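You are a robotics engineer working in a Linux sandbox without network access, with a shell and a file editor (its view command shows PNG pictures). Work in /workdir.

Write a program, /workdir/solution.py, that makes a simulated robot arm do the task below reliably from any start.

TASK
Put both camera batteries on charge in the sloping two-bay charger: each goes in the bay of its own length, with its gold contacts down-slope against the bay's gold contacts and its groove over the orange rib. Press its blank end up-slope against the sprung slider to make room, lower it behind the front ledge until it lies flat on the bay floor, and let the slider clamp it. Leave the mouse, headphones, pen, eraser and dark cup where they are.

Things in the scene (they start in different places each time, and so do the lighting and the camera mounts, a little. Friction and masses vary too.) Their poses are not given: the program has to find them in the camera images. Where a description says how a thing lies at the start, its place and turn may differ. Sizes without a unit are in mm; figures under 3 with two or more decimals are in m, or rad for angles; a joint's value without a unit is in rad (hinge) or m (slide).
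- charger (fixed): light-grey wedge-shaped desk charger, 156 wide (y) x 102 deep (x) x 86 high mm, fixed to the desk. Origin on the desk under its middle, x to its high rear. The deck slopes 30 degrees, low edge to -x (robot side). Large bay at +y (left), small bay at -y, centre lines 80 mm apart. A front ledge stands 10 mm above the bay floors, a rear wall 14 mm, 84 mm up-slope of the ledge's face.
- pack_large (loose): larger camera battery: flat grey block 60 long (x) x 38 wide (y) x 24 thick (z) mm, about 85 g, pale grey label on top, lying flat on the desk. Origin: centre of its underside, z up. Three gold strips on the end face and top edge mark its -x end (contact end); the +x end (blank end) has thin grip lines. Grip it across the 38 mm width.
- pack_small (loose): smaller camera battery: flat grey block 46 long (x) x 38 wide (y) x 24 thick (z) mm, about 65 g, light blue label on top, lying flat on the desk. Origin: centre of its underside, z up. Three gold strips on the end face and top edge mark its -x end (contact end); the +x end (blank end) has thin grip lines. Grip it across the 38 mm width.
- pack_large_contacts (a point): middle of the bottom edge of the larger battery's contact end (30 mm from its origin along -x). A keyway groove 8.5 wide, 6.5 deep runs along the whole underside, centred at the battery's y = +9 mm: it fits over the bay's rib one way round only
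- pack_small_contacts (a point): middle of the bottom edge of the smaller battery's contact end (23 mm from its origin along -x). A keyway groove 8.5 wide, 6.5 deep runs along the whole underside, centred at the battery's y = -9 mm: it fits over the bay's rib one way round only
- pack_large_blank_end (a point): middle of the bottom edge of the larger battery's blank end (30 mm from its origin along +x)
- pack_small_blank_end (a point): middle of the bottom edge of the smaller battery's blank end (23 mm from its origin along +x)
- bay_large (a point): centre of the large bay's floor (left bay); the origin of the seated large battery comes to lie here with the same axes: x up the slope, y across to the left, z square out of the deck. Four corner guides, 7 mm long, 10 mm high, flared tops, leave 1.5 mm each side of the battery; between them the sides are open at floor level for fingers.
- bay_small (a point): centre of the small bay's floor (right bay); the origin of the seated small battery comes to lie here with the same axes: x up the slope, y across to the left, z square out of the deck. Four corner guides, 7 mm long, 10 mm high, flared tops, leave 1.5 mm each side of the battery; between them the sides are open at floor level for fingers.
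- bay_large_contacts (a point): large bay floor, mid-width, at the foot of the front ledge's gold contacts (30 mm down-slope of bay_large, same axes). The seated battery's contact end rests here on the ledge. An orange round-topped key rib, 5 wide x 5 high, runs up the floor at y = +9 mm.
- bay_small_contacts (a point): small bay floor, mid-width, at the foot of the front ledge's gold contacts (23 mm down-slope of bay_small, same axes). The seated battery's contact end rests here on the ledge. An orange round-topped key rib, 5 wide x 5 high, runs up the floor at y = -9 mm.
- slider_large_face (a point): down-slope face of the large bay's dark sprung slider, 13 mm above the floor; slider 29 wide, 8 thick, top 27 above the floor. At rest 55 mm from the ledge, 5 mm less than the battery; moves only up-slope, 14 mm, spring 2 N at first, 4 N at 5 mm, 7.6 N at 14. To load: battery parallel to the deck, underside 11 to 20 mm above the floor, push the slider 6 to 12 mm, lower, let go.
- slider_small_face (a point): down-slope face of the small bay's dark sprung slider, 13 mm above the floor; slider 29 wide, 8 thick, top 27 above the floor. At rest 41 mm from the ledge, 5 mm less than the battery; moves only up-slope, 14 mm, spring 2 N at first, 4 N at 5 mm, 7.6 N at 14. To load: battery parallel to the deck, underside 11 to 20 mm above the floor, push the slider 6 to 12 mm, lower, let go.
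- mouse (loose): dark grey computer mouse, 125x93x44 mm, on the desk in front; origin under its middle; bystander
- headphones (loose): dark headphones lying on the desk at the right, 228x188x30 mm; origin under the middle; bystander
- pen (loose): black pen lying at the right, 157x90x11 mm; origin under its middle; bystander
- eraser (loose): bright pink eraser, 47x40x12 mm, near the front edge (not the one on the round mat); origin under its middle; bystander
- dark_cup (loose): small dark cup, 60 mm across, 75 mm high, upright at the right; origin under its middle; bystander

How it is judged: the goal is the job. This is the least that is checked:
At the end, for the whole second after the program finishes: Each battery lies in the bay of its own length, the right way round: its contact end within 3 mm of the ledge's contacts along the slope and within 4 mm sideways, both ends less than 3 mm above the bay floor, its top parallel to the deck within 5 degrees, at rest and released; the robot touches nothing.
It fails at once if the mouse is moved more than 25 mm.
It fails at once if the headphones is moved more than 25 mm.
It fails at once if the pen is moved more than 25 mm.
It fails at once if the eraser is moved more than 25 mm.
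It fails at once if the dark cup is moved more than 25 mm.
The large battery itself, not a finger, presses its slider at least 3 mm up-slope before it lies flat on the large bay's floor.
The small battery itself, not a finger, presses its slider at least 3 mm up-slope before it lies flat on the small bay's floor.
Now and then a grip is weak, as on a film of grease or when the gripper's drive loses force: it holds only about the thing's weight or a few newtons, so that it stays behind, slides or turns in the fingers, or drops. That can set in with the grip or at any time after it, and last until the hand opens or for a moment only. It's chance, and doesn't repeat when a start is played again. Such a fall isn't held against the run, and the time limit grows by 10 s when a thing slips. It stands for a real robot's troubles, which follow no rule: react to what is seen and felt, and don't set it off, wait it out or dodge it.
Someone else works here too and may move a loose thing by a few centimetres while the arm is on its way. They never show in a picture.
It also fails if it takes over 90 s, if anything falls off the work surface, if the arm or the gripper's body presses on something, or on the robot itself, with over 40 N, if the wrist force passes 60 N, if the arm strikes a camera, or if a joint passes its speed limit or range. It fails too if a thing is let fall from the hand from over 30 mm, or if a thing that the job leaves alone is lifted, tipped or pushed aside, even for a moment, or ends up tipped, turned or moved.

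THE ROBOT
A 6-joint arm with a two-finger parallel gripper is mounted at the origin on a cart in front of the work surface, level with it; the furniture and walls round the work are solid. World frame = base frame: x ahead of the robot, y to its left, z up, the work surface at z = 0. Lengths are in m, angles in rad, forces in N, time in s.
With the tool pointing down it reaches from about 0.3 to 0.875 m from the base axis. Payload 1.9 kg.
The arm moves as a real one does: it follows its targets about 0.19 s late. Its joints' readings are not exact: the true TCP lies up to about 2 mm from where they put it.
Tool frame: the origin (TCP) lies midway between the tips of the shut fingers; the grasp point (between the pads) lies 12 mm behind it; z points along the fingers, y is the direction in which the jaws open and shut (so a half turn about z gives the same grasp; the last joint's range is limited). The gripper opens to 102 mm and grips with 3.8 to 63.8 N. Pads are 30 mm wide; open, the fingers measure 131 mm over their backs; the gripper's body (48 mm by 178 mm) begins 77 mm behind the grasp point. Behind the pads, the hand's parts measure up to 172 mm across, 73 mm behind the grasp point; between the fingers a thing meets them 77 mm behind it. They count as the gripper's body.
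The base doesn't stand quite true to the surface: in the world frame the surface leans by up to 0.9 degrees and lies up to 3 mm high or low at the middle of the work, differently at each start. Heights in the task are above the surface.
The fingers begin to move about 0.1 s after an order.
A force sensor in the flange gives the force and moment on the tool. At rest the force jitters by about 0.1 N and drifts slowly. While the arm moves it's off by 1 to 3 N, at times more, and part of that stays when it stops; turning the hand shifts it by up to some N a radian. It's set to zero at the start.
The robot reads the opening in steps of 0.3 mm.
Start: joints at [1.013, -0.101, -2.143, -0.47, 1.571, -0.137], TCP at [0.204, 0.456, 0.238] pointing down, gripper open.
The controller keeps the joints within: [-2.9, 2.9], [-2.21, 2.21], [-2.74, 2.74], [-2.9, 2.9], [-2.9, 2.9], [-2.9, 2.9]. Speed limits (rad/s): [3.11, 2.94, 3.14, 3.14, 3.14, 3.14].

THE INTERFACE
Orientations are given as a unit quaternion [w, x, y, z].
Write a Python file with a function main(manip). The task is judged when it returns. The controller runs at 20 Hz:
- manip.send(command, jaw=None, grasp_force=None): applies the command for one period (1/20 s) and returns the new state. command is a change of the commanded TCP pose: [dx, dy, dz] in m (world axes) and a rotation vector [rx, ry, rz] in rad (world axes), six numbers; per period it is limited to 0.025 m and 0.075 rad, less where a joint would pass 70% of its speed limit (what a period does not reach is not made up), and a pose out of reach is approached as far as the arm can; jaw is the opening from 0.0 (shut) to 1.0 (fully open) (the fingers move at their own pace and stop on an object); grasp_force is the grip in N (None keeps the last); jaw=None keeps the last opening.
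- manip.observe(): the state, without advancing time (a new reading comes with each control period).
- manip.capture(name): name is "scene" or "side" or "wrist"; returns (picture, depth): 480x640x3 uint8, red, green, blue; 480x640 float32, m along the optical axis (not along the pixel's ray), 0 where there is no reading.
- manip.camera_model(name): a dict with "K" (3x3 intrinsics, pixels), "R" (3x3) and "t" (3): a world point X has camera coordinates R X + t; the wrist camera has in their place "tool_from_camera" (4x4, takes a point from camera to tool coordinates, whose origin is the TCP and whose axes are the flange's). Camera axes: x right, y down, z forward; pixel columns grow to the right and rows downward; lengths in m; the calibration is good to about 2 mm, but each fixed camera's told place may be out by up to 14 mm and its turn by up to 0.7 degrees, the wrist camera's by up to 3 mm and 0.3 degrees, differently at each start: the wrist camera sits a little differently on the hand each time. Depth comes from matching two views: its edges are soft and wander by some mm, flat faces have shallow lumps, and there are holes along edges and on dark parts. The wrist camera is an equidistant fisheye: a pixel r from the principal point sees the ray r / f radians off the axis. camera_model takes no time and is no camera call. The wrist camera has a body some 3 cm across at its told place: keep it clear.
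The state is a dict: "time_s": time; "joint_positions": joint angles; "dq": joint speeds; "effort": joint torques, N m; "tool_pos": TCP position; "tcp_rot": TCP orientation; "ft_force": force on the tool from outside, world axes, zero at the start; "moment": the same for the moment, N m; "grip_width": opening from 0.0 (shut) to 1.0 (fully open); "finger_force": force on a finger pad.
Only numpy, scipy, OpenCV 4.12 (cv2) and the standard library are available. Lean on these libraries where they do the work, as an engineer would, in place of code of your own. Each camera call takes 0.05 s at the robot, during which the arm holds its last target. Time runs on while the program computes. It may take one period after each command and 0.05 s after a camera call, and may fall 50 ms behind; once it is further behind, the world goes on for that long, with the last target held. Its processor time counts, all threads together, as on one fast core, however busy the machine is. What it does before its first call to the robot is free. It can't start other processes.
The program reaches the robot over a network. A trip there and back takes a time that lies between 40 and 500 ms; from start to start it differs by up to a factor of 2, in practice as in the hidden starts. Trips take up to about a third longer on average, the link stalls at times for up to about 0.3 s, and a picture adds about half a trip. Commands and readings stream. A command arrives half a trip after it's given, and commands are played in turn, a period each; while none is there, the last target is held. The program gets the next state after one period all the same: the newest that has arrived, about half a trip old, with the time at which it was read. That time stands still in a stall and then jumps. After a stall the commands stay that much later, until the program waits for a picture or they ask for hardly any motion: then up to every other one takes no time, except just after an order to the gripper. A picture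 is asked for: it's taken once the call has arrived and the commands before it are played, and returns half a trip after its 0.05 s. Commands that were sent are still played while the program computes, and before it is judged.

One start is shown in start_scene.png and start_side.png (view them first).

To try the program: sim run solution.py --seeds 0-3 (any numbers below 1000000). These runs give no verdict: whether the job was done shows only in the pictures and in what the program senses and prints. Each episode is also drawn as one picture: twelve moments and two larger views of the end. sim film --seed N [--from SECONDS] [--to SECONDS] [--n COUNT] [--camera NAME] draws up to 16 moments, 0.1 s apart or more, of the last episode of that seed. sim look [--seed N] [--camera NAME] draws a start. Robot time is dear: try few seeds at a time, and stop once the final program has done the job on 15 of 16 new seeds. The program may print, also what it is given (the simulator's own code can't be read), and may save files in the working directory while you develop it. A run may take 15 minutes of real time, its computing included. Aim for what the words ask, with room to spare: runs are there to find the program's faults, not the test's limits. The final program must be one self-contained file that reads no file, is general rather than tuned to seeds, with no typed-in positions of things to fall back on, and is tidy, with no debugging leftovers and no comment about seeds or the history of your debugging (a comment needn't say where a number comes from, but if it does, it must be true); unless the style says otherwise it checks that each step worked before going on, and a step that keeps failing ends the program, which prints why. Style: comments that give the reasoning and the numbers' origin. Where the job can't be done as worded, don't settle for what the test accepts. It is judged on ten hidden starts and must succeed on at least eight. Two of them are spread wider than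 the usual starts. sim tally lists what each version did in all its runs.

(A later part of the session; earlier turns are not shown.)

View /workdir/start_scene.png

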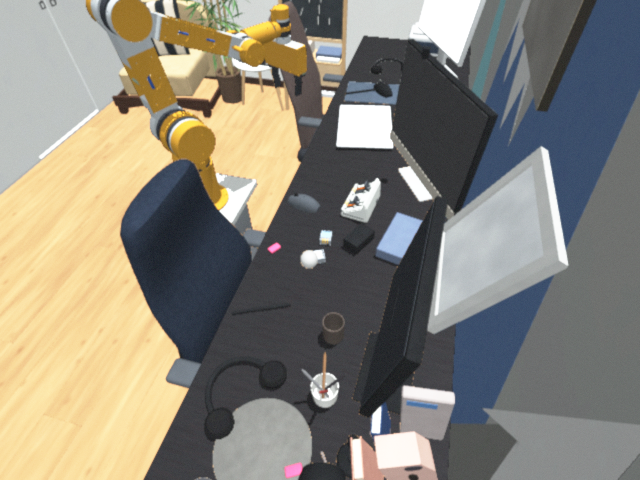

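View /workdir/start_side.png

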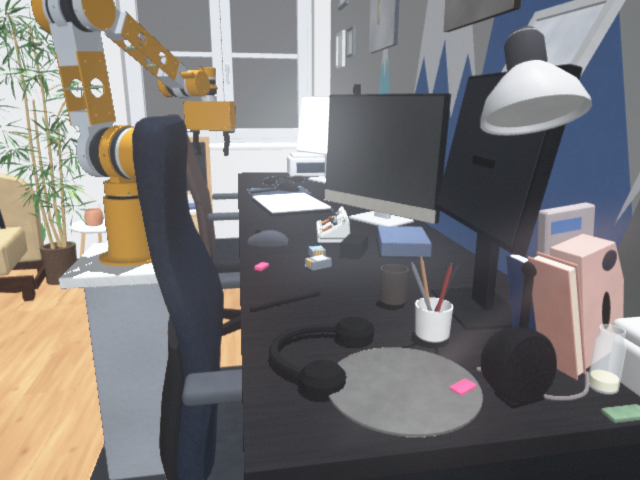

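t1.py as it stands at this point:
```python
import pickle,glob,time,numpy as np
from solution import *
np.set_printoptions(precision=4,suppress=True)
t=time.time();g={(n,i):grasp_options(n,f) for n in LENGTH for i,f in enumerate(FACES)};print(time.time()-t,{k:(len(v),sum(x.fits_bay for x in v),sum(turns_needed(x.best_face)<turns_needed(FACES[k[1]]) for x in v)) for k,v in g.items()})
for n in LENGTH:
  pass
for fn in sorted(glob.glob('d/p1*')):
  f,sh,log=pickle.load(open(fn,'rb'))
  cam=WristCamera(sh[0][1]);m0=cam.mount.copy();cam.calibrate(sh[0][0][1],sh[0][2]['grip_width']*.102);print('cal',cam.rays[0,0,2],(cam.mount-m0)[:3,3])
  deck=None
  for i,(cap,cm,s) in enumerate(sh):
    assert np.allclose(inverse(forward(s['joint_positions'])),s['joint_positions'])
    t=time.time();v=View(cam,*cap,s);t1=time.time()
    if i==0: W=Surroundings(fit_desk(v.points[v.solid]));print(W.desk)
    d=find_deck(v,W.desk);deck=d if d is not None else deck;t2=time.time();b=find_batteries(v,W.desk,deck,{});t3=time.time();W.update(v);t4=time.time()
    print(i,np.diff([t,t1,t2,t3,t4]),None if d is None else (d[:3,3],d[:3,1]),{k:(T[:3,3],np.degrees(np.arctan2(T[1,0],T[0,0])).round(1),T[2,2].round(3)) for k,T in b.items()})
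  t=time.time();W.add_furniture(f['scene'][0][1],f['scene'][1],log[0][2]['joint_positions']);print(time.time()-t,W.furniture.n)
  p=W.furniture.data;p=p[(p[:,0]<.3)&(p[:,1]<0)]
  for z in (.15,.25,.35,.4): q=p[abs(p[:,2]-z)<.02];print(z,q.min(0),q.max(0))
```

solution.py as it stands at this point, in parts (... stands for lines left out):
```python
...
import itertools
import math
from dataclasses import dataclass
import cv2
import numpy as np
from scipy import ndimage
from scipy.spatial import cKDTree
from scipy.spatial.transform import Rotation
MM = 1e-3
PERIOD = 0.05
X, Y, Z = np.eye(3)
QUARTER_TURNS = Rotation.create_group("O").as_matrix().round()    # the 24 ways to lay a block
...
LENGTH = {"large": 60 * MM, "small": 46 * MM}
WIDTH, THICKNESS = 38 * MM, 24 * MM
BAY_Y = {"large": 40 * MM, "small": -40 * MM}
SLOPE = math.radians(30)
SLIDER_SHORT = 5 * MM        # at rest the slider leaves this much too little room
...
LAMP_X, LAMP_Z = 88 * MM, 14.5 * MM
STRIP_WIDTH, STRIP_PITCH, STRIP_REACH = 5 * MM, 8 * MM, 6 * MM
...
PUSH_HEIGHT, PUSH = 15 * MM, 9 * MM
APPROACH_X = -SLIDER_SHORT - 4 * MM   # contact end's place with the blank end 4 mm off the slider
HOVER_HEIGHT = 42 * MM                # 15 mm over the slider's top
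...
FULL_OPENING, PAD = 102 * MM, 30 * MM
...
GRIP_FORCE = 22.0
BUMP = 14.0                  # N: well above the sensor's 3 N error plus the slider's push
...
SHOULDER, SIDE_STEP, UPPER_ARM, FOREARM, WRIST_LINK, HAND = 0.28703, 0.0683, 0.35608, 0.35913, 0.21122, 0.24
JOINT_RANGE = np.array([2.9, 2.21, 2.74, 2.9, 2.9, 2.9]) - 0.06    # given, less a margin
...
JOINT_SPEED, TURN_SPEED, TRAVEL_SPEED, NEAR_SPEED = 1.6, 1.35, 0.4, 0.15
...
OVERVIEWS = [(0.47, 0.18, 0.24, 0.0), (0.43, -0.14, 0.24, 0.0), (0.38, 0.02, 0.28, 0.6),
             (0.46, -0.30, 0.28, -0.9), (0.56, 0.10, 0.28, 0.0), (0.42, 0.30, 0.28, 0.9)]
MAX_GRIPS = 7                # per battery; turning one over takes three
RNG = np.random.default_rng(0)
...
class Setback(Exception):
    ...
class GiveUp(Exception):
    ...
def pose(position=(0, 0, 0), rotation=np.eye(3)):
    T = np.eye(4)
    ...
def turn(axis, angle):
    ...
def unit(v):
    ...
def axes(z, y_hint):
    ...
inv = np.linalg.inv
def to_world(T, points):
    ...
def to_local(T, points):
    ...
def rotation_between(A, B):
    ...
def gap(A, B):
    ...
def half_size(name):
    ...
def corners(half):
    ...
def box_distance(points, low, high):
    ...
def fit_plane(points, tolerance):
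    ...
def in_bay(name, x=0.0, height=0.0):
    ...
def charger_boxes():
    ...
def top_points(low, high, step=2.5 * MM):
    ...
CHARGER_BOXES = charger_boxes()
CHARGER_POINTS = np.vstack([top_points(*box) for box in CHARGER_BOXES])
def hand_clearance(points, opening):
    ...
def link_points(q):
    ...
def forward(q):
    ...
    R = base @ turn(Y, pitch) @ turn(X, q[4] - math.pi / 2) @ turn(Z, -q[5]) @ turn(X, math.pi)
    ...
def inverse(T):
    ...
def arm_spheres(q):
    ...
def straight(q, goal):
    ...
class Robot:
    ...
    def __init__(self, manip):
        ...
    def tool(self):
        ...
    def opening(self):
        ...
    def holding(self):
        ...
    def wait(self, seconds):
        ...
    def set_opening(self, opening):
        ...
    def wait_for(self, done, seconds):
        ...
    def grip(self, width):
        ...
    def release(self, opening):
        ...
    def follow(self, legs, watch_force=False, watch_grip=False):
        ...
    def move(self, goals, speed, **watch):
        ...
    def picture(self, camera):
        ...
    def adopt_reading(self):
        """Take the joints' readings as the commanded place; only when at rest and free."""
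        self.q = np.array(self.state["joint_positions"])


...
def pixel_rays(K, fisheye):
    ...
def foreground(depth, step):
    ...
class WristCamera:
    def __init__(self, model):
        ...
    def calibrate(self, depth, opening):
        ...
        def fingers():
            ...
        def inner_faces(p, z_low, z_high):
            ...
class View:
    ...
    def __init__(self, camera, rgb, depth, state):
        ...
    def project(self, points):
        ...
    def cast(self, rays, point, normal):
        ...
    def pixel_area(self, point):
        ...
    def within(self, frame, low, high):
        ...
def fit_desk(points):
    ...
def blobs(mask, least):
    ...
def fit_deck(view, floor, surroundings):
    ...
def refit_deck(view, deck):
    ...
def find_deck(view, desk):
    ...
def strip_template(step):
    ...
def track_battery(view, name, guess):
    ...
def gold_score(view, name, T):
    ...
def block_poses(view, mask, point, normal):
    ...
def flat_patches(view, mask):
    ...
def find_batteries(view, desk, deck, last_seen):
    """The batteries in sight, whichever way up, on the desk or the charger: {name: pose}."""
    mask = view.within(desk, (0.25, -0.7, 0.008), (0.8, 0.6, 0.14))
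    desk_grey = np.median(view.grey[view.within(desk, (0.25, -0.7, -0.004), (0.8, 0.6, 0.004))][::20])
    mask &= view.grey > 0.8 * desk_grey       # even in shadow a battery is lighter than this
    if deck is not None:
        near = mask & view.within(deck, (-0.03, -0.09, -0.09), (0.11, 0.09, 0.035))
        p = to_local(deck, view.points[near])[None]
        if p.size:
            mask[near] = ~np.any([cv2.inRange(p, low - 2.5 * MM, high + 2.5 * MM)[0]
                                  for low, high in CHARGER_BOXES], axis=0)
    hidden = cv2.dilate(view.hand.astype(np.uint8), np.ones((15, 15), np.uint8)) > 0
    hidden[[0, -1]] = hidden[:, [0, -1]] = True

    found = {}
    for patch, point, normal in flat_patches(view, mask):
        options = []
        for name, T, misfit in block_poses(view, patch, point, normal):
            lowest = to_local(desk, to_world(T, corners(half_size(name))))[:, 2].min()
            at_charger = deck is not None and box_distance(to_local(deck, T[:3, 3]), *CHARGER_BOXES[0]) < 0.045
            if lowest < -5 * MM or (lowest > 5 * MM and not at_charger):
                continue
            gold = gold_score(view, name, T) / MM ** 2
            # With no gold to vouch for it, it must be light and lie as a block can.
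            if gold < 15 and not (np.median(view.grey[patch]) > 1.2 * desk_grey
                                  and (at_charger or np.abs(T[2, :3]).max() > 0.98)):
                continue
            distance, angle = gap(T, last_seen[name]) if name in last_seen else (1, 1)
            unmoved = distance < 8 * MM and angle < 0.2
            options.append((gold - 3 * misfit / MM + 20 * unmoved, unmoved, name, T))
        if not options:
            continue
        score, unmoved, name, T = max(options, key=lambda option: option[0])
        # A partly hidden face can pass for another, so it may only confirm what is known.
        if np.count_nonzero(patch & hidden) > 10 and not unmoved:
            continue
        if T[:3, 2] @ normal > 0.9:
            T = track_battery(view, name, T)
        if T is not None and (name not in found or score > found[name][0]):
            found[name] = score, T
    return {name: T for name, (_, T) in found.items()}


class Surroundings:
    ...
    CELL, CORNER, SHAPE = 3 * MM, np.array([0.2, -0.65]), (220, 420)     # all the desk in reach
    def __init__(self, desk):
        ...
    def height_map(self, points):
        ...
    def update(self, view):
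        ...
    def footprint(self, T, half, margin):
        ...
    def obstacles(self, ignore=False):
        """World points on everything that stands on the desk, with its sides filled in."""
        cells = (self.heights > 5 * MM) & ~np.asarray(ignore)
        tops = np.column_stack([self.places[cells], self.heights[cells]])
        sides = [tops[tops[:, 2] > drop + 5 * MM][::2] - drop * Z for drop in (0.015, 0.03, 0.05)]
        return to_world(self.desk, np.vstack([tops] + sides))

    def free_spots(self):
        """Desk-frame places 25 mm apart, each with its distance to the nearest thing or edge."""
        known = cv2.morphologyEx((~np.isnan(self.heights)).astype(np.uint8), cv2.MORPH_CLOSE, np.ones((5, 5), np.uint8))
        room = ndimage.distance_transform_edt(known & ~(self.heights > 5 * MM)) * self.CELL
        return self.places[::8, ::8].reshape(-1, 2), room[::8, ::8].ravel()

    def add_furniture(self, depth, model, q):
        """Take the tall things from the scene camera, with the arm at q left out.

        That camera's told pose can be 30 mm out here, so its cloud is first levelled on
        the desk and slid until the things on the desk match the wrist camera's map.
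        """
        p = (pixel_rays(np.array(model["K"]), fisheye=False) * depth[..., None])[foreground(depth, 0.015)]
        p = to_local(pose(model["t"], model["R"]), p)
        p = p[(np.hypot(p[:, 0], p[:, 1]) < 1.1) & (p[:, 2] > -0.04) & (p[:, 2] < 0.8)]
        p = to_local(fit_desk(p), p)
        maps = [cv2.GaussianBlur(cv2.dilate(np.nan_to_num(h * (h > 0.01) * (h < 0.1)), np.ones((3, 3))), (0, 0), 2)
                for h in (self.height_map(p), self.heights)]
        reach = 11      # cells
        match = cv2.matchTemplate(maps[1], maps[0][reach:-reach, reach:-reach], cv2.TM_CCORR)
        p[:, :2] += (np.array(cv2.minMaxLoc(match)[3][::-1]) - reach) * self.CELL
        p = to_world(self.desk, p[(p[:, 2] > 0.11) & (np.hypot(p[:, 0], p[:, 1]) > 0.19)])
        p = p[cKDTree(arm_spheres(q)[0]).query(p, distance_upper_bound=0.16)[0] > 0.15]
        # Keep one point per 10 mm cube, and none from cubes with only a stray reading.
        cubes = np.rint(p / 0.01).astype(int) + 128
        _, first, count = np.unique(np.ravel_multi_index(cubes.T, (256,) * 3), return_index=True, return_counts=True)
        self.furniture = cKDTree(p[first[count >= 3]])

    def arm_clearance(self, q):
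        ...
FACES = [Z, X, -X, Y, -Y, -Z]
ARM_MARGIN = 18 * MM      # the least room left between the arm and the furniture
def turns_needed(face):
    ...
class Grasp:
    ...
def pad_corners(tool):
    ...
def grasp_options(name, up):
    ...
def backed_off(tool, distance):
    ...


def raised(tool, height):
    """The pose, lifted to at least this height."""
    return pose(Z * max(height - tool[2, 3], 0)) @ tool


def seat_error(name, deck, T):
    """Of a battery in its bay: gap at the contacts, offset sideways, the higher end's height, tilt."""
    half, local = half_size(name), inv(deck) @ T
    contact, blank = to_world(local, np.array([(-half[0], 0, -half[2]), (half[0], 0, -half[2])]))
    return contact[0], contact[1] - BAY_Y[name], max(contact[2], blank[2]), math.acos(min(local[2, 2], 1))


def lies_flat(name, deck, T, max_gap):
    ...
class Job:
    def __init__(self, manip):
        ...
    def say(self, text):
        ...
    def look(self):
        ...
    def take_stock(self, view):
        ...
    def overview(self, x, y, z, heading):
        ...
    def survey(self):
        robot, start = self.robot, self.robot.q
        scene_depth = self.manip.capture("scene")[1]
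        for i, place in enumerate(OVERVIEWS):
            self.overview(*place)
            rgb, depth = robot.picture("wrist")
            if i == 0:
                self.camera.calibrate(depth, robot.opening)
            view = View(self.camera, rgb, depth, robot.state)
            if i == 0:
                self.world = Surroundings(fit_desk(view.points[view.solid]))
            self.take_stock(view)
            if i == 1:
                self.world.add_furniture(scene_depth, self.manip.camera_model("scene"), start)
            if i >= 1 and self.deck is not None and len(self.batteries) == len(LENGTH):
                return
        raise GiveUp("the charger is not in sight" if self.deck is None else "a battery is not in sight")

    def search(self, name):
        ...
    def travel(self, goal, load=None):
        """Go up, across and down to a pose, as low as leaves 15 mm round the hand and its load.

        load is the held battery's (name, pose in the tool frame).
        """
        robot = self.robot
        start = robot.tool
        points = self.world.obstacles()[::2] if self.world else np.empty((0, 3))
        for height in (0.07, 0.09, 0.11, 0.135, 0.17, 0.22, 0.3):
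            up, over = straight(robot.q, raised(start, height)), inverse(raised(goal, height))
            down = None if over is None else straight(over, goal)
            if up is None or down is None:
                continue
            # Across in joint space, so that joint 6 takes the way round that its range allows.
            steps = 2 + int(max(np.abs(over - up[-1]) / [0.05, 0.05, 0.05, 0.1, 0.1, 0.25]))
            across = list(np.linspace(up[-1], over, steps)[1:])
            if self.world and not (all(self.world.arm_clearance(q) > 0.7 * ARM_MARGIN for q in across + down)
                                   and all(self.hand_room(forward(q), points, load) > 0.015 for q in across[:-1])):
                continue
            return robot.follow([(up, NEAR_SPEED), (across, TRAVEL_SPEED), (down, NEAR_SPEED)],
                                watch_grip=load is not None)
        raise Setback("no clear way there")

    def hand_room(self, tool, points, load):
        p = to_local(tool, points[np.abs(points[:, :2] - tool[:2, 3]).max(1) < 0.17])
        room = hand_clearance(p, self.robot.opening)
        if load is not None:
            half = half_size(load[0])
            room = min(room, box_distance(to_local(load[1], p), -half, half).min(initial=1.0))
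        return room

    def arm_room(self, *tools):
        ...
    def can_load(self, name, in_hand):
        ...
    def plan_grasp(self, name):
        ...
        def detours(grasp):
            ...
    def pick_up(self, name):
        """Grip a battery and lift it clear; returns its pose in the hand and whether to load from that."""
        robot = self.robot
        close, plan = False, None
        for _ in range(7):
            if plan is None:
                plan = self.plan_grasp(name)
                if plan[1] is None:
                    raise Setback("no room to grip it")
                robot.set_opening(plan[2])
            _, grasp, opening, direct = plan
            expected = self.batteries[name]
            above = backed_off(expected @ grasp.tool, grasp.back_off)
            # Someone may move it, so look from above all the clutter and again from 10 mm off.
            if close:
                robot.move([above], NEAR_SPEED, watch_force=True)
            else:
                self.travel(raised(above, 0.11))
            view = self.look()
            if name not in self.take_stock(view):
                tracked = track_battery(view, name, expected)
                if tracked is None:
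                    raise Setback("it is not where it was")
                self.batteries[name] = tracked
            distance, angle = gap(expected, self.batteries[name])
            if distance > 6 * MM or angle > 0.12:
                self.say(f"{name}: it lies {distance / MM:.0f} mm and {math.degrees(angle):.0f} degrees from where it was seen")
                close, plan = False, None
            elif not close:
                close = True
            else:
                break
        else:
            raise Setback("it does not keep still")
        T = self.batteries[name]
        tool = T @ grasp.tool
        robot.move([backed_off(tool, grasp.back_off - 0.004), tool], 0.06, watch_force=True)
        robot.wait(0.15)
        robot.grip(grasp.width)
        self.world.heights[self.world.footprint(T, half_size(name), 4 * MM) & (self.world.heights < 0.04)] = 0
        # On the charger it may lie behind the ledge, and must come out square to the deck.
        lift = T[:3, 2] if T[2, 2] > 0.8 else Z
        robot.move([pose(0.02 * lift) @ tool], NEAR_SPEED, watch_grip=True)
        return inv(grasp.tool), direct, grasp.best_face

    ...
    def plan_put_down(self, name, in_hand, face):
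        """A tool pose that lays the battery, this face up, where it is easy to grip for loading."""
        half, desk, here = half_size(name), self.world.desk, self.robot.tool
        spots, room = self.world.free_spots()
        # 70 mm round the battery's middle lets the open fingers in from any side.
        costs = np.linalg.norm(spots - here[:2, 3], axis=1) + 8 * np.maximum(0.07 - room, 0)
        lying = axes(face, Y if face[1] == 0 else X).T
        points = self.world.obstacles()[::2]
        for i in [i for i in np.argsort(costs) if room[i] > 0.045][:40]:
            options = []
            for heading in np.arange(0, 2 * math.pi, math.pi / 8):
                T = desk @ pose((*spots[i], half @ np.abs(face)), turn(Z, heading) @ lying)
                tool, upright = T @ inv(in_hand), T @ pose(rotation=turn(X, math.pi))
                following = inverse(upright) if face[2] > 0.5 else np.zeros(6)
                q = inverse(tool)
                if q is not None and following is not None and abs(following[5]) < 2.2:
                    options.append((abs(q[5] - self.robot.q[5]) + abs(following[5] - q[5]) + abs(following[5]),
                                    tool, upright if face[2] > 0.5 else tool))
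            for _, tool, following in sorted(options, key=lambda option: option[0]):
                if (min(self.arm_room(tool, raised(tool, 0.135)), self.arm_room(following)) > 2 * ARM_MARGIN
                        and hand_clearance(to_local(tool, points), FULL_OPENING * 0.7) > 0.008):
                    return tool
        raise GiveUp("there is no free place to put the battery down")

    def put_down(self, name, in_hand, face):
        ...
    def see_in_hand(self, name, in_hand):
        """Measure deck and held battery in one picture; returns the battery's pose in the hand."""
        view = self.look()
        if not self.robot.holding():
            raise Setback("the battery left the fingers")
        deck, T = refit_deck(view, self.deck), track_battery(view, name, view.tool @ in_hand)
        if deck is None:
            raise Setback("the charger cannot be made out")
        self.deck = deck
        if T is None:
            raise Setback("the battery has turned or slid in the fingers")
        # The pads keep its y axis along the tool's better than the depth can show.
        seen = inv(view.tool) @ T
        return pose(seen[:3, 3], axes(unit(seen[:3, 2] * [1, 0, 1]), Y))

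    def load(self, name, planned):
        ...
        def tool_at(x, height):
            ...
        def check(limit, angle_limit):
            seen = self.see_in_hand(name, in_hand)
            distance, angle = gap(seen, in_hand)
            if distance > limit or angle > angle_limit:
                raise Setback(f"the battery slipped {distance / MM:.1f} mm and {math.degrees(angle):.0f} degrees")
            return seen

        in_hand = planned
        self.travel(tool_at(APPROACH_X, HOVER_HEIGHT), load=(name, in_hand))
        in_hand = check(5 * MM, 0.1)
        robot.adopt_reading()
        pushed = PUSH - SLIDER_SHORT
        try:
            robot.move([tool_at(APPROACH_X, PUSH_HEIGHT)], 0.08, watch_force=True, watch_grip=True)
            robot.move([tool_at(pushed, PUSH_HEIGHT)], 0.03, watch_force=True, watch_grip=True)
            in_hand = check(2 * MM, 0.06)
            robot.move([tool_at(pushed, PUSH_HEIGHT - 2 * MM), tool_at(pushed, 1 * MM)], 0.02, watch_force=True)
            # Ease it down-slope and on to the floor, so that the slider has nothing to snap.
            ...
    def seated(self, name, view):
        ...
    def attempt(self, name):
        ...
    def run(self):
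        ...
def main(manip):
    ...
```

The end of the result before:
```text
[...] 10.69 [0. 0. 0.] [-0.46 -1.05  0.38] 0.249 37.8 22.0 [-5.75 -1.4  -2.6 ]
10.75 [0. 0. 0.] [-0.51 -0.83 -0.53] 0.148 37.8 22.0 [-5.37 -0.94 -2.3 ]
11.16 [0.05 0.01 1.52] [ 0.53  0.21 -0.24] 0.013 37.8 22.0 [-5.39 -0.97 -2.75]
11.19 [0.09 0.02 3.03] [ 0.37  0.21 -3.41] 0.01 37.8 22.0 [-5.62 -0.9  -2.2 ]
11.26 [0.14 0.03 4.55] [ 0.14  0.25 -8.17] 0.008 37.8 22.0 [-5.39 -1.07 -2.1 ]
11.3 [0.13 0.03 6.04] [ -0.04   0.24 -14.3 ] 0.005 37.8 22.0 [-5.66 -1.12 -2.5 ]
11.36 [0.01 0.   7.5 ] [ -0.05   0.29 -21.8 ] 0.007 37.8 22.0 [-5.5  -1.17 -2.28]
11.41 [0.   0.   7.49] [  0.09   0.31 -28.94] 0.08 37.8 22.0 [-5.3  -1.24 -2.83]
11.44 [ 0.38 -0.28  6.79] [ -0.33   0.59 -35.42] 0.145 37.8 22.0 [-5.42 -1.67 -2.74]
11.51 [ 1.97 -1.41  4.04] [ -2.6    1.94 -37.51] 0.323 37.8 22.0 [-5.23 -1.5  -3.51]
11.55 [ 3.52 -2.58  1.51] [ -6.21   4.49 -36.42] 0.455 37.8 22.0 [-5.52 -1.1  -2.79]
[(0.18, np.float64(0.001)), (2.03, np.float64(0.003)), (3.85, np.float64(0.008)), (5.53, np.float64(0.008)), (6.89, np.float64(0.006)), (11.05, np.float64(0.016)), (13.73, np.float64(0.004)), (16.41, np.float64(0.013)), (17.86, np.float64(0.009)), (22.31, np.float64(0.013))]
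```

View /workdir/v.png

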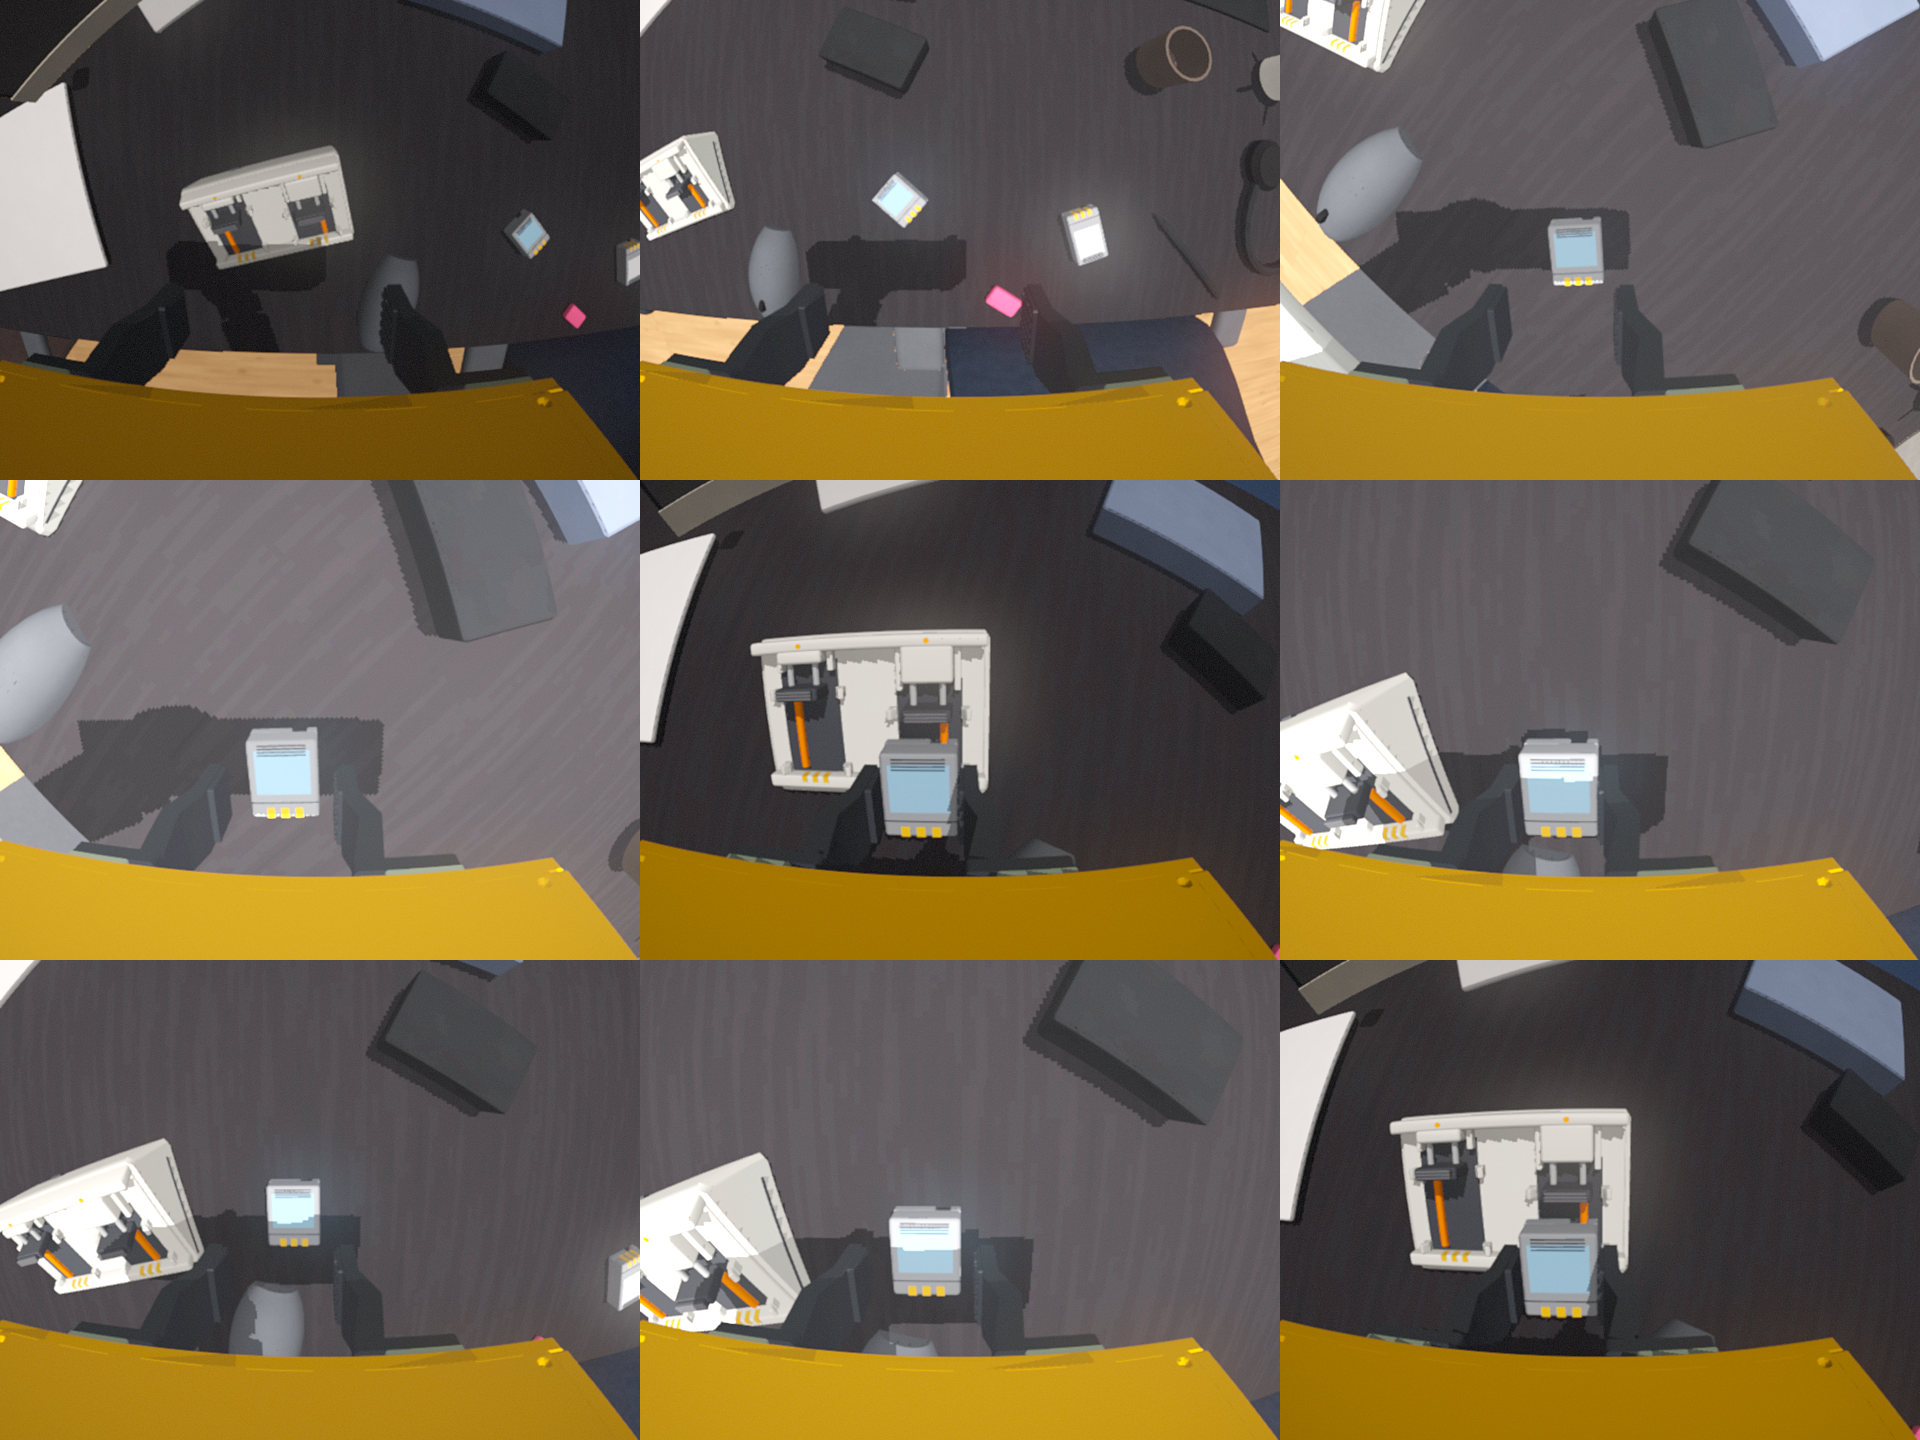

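```bash
cd /workdir; cat > ed.py <<'E'
s=open('solution.py').read()
def rep(a,b):
    global s
    assert s.count(a)==1,(s.count(a),a)
    s=s.replace(a,b)
def between(a,b,new):
    global s
    i=s.index(a);j=s.index(b,i);s=s[:i]+new+s[j:]
def save(): open('solution.py','w').write(s)
E
python3 - <<'E'
from ed import *
rep("axes(unit(seen[:3, 2] * [1, 0, 1]), Y))","axes(unit(seen[:3, 2] * [1, 0, 1]), in_hand[:3, 1]))")
rep('''        """Take the joints' readings as the commanded place; only when at rest and free."""
''','''        """At rest the arm stands up to 1 mm off its target: go on from where it reads."""
        self.state = self.manip.observe()
''')
rep('''            in_hand = check(2 * MM, 0.06)
''','''            in_hand = check(2 * MM, 0.06)
            robot.adopt_reading()
''')
rep('''            if i == 1:
''','''            if i == 1:
                robot.adopt_reading()
''')
between('''        robot = self.robot
        start = robot.tool
''','''    def hand_room''','''        robot, end = self.robot, inverse(goal)
        if end is None:
            raise Setback("the place is out of the arm's range")
        points = self.world.obstacles()[::2] if self.world else np.empty((0, 3))
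        for height in (0.07, 0.09, 0.11, 0.135, 0.17, 0.22, 0.3):
            up, down = climb(robot.q, height), climb(end, height)
            if up is None or down is None:
                continue
            down = down[::-1] + [end]
            # Across in joint space, so that joint 6 takes the way round that its range allows.
            steps = 2 + int(max(np.abs(down[0] - up[-1]) / [0.05, 0.05, 0.05, 0.1, 0.1, 0.25]))
            across = list(np.linspace(up[-1], down[0], steps)[1:])
            if self.world is None or (
                    all(self.world.arm_clearance(q) > 0.7 * ARM_MARGIN for q in across + down)
                    and all(self.hand_room(forward(q), points, load) > 0.015 for q in across[:-1])):
                return robot.follow([(up, NEAR_SPEED), (across, TRAVEL_SPEED), (down, NEAR_SPEED)],
                                    watch_grip=load is not None)
        raise Setback("no clear way there")

''')
rep('''def seat_error''','''def climb(q, height):
    """The joint path straight up to a height, or None.

    A hand that leans towards the base folds the elbow to its stop as it rises, so it
    may also have to come upright on the way.
    """
    top = raised(forward(q), height)
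    upright = pose(top[:3, 3], axes(-Z, top[:3, 1]))
    return straight(q, top) or (straight(q, upright) if top[2, 3] - forward(q)[2, 3] > 0.015 else None)


def seat_error''')
rep('''        # A partly hidden face can pass for another, so it may only confirm what is known.
        if np.count_nonzero(patch & hidden) > 10 and not unmoved:
            continue
''','''        # Partly hidden, one face can pass for another, so it may only confirm what is known.
        outline = cv2.convexHull(view.project(to_world(T, corners(half_size(name)))).astype(np.int32))
        covered = cv2.fillConvexPoly(np.zeros(patch.shape, np.uint8), outline, 1) > 0
        if np.count_nonzero(covered & hidden) > 10 and not unmoved:
            continue
''')
rep('''        if T is not None and (name not in found or score > found[name][0]):
            found[name] = score, T
    return {name: T for name, (_, T) in found.items()}
''','''        if T is not None:
            sightings.append((score, name, T))
    # Two faces of one battery may each be sighted: the better sighting takes the name and the place.
    found = {}
    for _, name, T in sorted(sightings, key=lambda sighting: -sighting[0]):
        if name not in found and all(gap(T, other)[0] > THICKNESS for other in found.values()):
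            found[name] = T
    return found
''')
rep('''    found = {}
    for patch''','''    sightings = []
    for patch''')
rep("np.ones((15, 15), np.uint8)) > 0","np.ones((9, 9), np.uint8)) > 0")
between('''    def free_spots''','''    def add_furniture''','''    def free_spots(self):
        """Desk-frame places 25 mm apart, each with its distance to the nearest thing.

        Unseen ground, which may be the desk's edge, counts as 25 mm nearer.
        """
        known = cv2.morphologyEx((~np.isnan(self.heights)).astype(np.uint8), cv2.MORPH_CLOSE, np.ones((7, 7), np.uint8))
        room = np.minimum(ndimage.distance_transform_edt(~(self.heights > 5 * MM)) * self.CELL,
                          ndimage.distance_transform_edt(known) * self.CELL - 0.025)
        return self.places[::8, ::8].reshape(-1, 2), room[::8, ::8].ravel()

''')
rep('''        # 70 mm round the battery's middle lets the open fingers in from any side.
        costs = np.linalg.norm(spots - here[:2, 3], axis=1) + 8 * np.maximum(0.07 - room, 0)
''','''        # The fingers reach 45 mm from the battery's middle, so 60 mm lets them in from any side.
        costs = np.linalg.norm(spots - here[:2, 3], axis=1) + 8 * np.maximum(0.06 - room, 0)
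''')
save()
r=open('rec.py').read()
r=r[:r.index("    fn=f'd/r_")]+'''    fn=f'd/r_{int(_t.time()*10)%10**6}_{os.getpid()}'; print(fn); os.mkdir(fn)
    for i,(n,c,cm,st) in enumerate(r.shots):
        pickle.dump((n,cv2.imencode('.png',c[0])[1],cv2.imencode('.png',np.clip(c[1]*20000,0,65535).astype('uint16'))[1],cm,st),open(f'{fn}/{i:02d}.pkl','wb'))
    pickle.dump(r.log,open(f'{fn}/log','wb'))
'''
open('rec.py','w').write(r)
E
cat > ld.py <<'E'
import pickle,glob,cv2,numpy as np,sys
def load(d):
    o=[]
    for f in sorted(glob.glob(d+'/*.pkl')):
        n,a,b,cm,st=pickle.load(open(f,'rb'));o.append((n,(cv2.imdecode(a,-1),(cv2.imdecode(b,-1)/20000).astype('f')),cm,st))
    return o,pickle.load(open(d+'/log','rb'))
if __name__=='__main__':
    sh,_=load(sys.argv[1]);t0,t1=(float(x) for x in sys.argv[2:4])
    a=[cv2.putText(s[1][0][...,::-1].copy(),f"{i} t={s[3]['time_s']:.1f}",(5,460),0,1,(0,0,255),2) for i,s in enumerate(sh) if t0<=s[3]['time_s']<=t1][:12]
    while len(a)%3:a.append(a[0]*0)
    cv2.imwrite('v.png',np.vstack([np.hstack(a[i:i+3]) for i in range(0,len(a),3)]))
E
python3 t1.py | cut -c1-330 | sed 's/np.float64//g;s/array//g' | grep '^[0-6] '; cat solution.py rec.py > dev.py; sim run dev.py --seeds 0-1
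```

```text
0 [0.0103 0.0414 0.084  0.0256] (([0.4888, 0.1681, 0.0343]), ([0.2313, 0.9727, 0.0185])) {'small': (([0.4633, 0.0372, 0.0167]), (-104.1), (1.0)), 'large': (([ 0.4329, -0.1184,  0.0141]), (45.7), (1.0))}
1 [0.0085 0.0269 0.069  0.0227] (([0.4886, 0.1667, 0.0328]), ([0.2291, 0.9733, 0.0105])) {'large': (([ 0.4331, -0.1192,  0.014 ]), (47.8), (1.0))}
2 [0.0071 0.0272 0.0658 0.0231] (([0.4889, 0.1664, 0.033 ]), ([0.2306, 0.973 , 0.0111])) {'small': (([0.4643, 0.035 , 0.0159]), (-103.9), (1.0)), 'large': (([ 0.4347, -0.121 ,  0.0142]), (44.4), (1.0))}
3 [0.0065 0.0286 0.0691 0.0207] (([0.4893, 0.1672, 0.0343]), ([0.2328, 0.9724, 0.016 ])) {'small': (([0.4636, 0.0362, 0.0165]), (-104.8), (1.0)), 'large': (([ 0.434 , -0.1193,  0.014 ]), (44.6), (1.0))}
4 [0.0064 0.0218 0.0889 0.0198] (([0.4864, 0.1686, 0.0368]), ([0.235 , 0.9718, 0.0215])) {'large': (([ 0.4303, -0.1179,  0.0162]), (47.3), (1.0)), 'small': (([0.4619, 0.0378, 0.0187]), (-103.7), (1.0))}
5 [0.007  0.0204 0.0857 0.022 ] None {'large': (([ 0.4316, -0.1189,  0.0158]), (45.8), (1.0)), 'small': (([0.4621, 0.0369, 0.0183]), (-104.0), (1.0))}
6 [0.0062 0.0148 0.0652 0.0217] None {'large': (([ 0.4344, -0.1186,  0.0161]), (44.4), (1.0))}
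0 [0.0076 0.0435 0.0806 0.0199] (([0.4426, 0.2045, 0.0302]), ([-0.2299,  0.9732,  0.0076])) {'large': (([ 0.4121, -0.3001,  0.013 ]), (-163.3), (1.0)), 'small': (([ 0.4516, -0.0931,  0.0134]), (45.4), (1.0))}
1 [0.0067 0.0273 0.0583 0.0235] (([0.4424, 0.2034, 0.0286]), ([-0.2307,  0.973 ,  0.0022])) {'small': (([ 0.4522, -0.0942,  0.0131]), (45.5), (1.0))}
2 [0.0078 0.028  0.0491 0.022 ] (([0.4427, 0.203 , 0.0289]), ([-0.2317,  0.9728,  0.0029])) {'small': (([ 0.4522, -0.0944,  0.0132]), (46.4), (1.0))}
3 [0.0067 0.0254 0.0852 0.0217] (([0.4431, 0.2038, 0.0303]), ([-0.2316,  0.9728,  0.0051])) {'small': (([ 0.4509, -0.0926,  0.013 ]), (51.2), (1.0))}
4 [0.008  0.0213 0.1176 0.0214] None {'large': (([ 0.4102, -0.2997,  0.0146]), (-163.2), (1.0)), 'small': (([ 0.4497, -0.0931,  0.0146]), (45.7), (1.0))}
5 [0.0073 0.0292 0.0806 0.024 ] None {'large': (([ 0.4114, -0.3011,  0.0139]), (-161.1), (1.0)), 'small': (([ 0.449 , -0.0934,  0.0143]), (49.0), (1.0))}
6 [0.0086 0.0215 0.0991 0.02  ] None {'small': (([ 0.4519, -0.0916,  0.0147]), (48.2), (1.0))}
seed 0: ran (34.29 s, 1.37 s of it while the program computed)
  peaks (forces smoothed over 0.04 s; joint_speed as a share of its limit): {'wrist_N': 6.43, 'joint_speed': 0.51}
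  printed:
    cal 1.0044 [ 0.4 -2.8  1.3]
      3.8 s     pick small at [0.462 0.037 0.019] yaw -103 up [-0.02 -0.02  1.  ] cost 0.5 tips [0. 0. 1.] z [ 0.  0. -1.] open 54 direct True arm 0.123
      9.3 s     picked
     12.8 s     inhand [-0.5  0.   1.8] d [-0.5  0.   0.8] 0.0deg  bay [-8.1 -0.3 43.8] 0.1 F [ 7.2 -5.5 -0.6] lag [ 1.  -0.9  1.2] deck [489.1 166.6  32.9] ff 22
     14.6 s     inhand [-0.5  0.1  1.8] d [-0.   0.1 -0. ] 0.0deg  bay [ 2.3  0.4 14. ] 0.2 F [ 1.8 -5.8 -0.4] lag [-1.5 -0.1 -1.2] deck [489.1 165.9  32.8] ff 22
     16.7 s     inhand [-0.5 -0.1  1.8] d [ 0.1 -0.2 -0. ] 0.3deg  bay [ 2.6 -0.1  0.3] 0.4 F [ 2.5 -5.4  2.9] lag [ 1.3 -0.4  0.4] deck [489.1 165.8  32.7] ff 22
     18.1 s  small: seated (along 0.5 mm, across -0.0 mm, height 0.7 mm, tilt 1.1 degrees)
     18.1 s     pick large at [ 0.436 -0.118  0.015] yaw 46 up [0.02 0.   1.  ] cost 2.0 tips [0. 0. 4.] z [-0.17  0.   -0.98] open 54 direct True arm 0.066
     23.7 s     picked
     26.5 s     inhand [ 0.5 -0.3  4.3] d [-0.1 -0.3  0.7] 0.1deg  bay [-10.1  -2.1  41.4] 0.3 F [ 7.1 -5.6 -1.4] lag [ 1.2 -0.5  0.7] deck [491.2 167.3  34.2] ff 22
     28.3 s     inhand [ 0.5 -0.3  4.3] d [-0.  -0.1 -0. ] 0.0deg  bay [ 3.6  2.  15.4] 0.2 F [ 1.2 -5.3 -1.7] lag [-1.5  0.5 -0.7] deck [490.3 166.   32.9] ff 22
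     30.5 s     inhand [ 0.5 -0.4  4.3] d [ 0.  -0.1 -0. ] 0.1deg  bay [ 4.  -0.   0.3] 0.3 F [ 1.9 -4.9  0.9] lag [ 2.7 -0.3  0.4] deck [490.  165.9  32.8] ff 22
     32.0 s  large: seated (along 0.2 mm, across -0.3 mm, height 0.9 mm, tilt 0.4 degrees)
     32.7 s  large: seated (along -0.3 mm, across -0.4 mm, height 0.9 mm, tilt 0.4 degrees)
     32.7 s  small: seated (along -0.1 mm, across -0.2 mm, height 0.2 mm, tilt 0.4 degrees)
     32.7 s  both batteries are on charge
    d/r_255848_1697
seed 1: ran (45.53 s, 2.25 s of it while the program computed)
  peaks (forces smoothed over 0.04 s; joint_speed as a share of its limit): {'wrist_N': 9.7, 'joint_speed': 0.51}
  printed:
    cal 1.0004 [0.1 0.1 0. ]
      4.0 s     pick small at [ 0.449 -0.093  0.014] yaw 48 up [-0.01  0.01  1.  ] cost 0.5 tips [0. 0. 1.] z [ 0.  0. -1.] open 54 direct True arm 0.057
      9.2 s     picked
     11.5 s     inhand [ 1.2 -0.3  1.7] d [ 1.2 -0.3  0.7] 0.0deg  bay [-6.5 -0.5 43.7] 0.2 F [-5.9 -0.2  0.8] lag [ 0.6 -1.2  1.2] deck [443.2 203.5  28.3] ff 22
     13.4 s     inhand [ 1.2 -0.2  1.8] d [-0.  0.  0.] 0.1deg  bay [ 2.2  1.1 14. ] 0.2 F [-11.4   0.3   1.8] lag [-1.4  0.4 -1. ] deck [443.4 202.8  28.5] ff 22
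     15.5 s     inhand [ 1.3 -0.3  1.8] d [ 0.1 -0.   0. ] 0.2deg  bay [2.2 0.8 0.4] 0.3 F [-10.6   0.7   3.7] lag [0.9 0.7 0.5] deck [443.4 202.7  28.4] ff 22
     17.0 s  small: seated (along 0.3 mm, across 0.7 mm, height 0.8 mm, tilt 0.7 degrees)
     17.0 s     pick large at [ 0.411 -0.301  0.014] yaw -161 up [0.01 0.   1.  ] cost 16.0 tips [8. 0. 5.] z [ 0.71  0.   -0.71] open 54 direct False arm 0.088
     23.8 s     picked
     23.8 s  large: cannot be loaded as it lies, laying it down to grip it anew
     27.1 s     pick large at [ 0.514 -0.289  0.011] yaw -135 up [ 0.01 -0.01  1.  ] cost 0.3 tips [ 0.  0. -6.] z [ 0.  0. -1.] open 54 direct True arm 0.037
     33.9 s     picked
     37.8 s     inhand [ 1.  0. -5.] d [1. 0. 1.] 0.1deg  bay [-7.  -0.4 42.9] 0.1 F [-6.2  0.1  0.3] lag [1.4 0.1 1.1] deck [444.1 203.2  27.9] ff 22
     39.6 s     inhand [ 1.  -0.3 -5. ] d [ 0.  -0.3  0. ] 0.0deg  bay [ 2.2  0.5 13.8] 0.1 F [-11.2  -0.2   1.1] lag [-1.4 -0.  -1.1] deck [444.4 203.   28.3] ff 22
     41.7 s     inhand [ 1. -0. -5.] d [ 0.   0.2 -0. ] 0.0deg  bay [ 2.3 -0.4  0.3] 0.1 F [-10.4   1.4   4.1] lag [ 1.2 -0.2  0.5] deck [444.4 203.   28.3] ff 22
     43.2 s  large: seated (along 0.1 mm, across -0.3 mm, height 0.4 mm, tilt 0.4 degrees)
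     43.8 s  large: seated (along 0.1 mm, across -0.1 mm, height 0.4 mm, tilt 0.4 degrees)
     43.8 s  small: seated (along 0.3 mm, across 0.9 mm, height 0.8 mm, tilt 0.7 degrees)
     43.8 s  both batteries are on charge
    d/r_256004_1698
seed 0 drawn, picture: /workdir/pics/film_8_0.png
seed 1 drawn, picture: /workdir/pics/film_8_1.png
2 run
```

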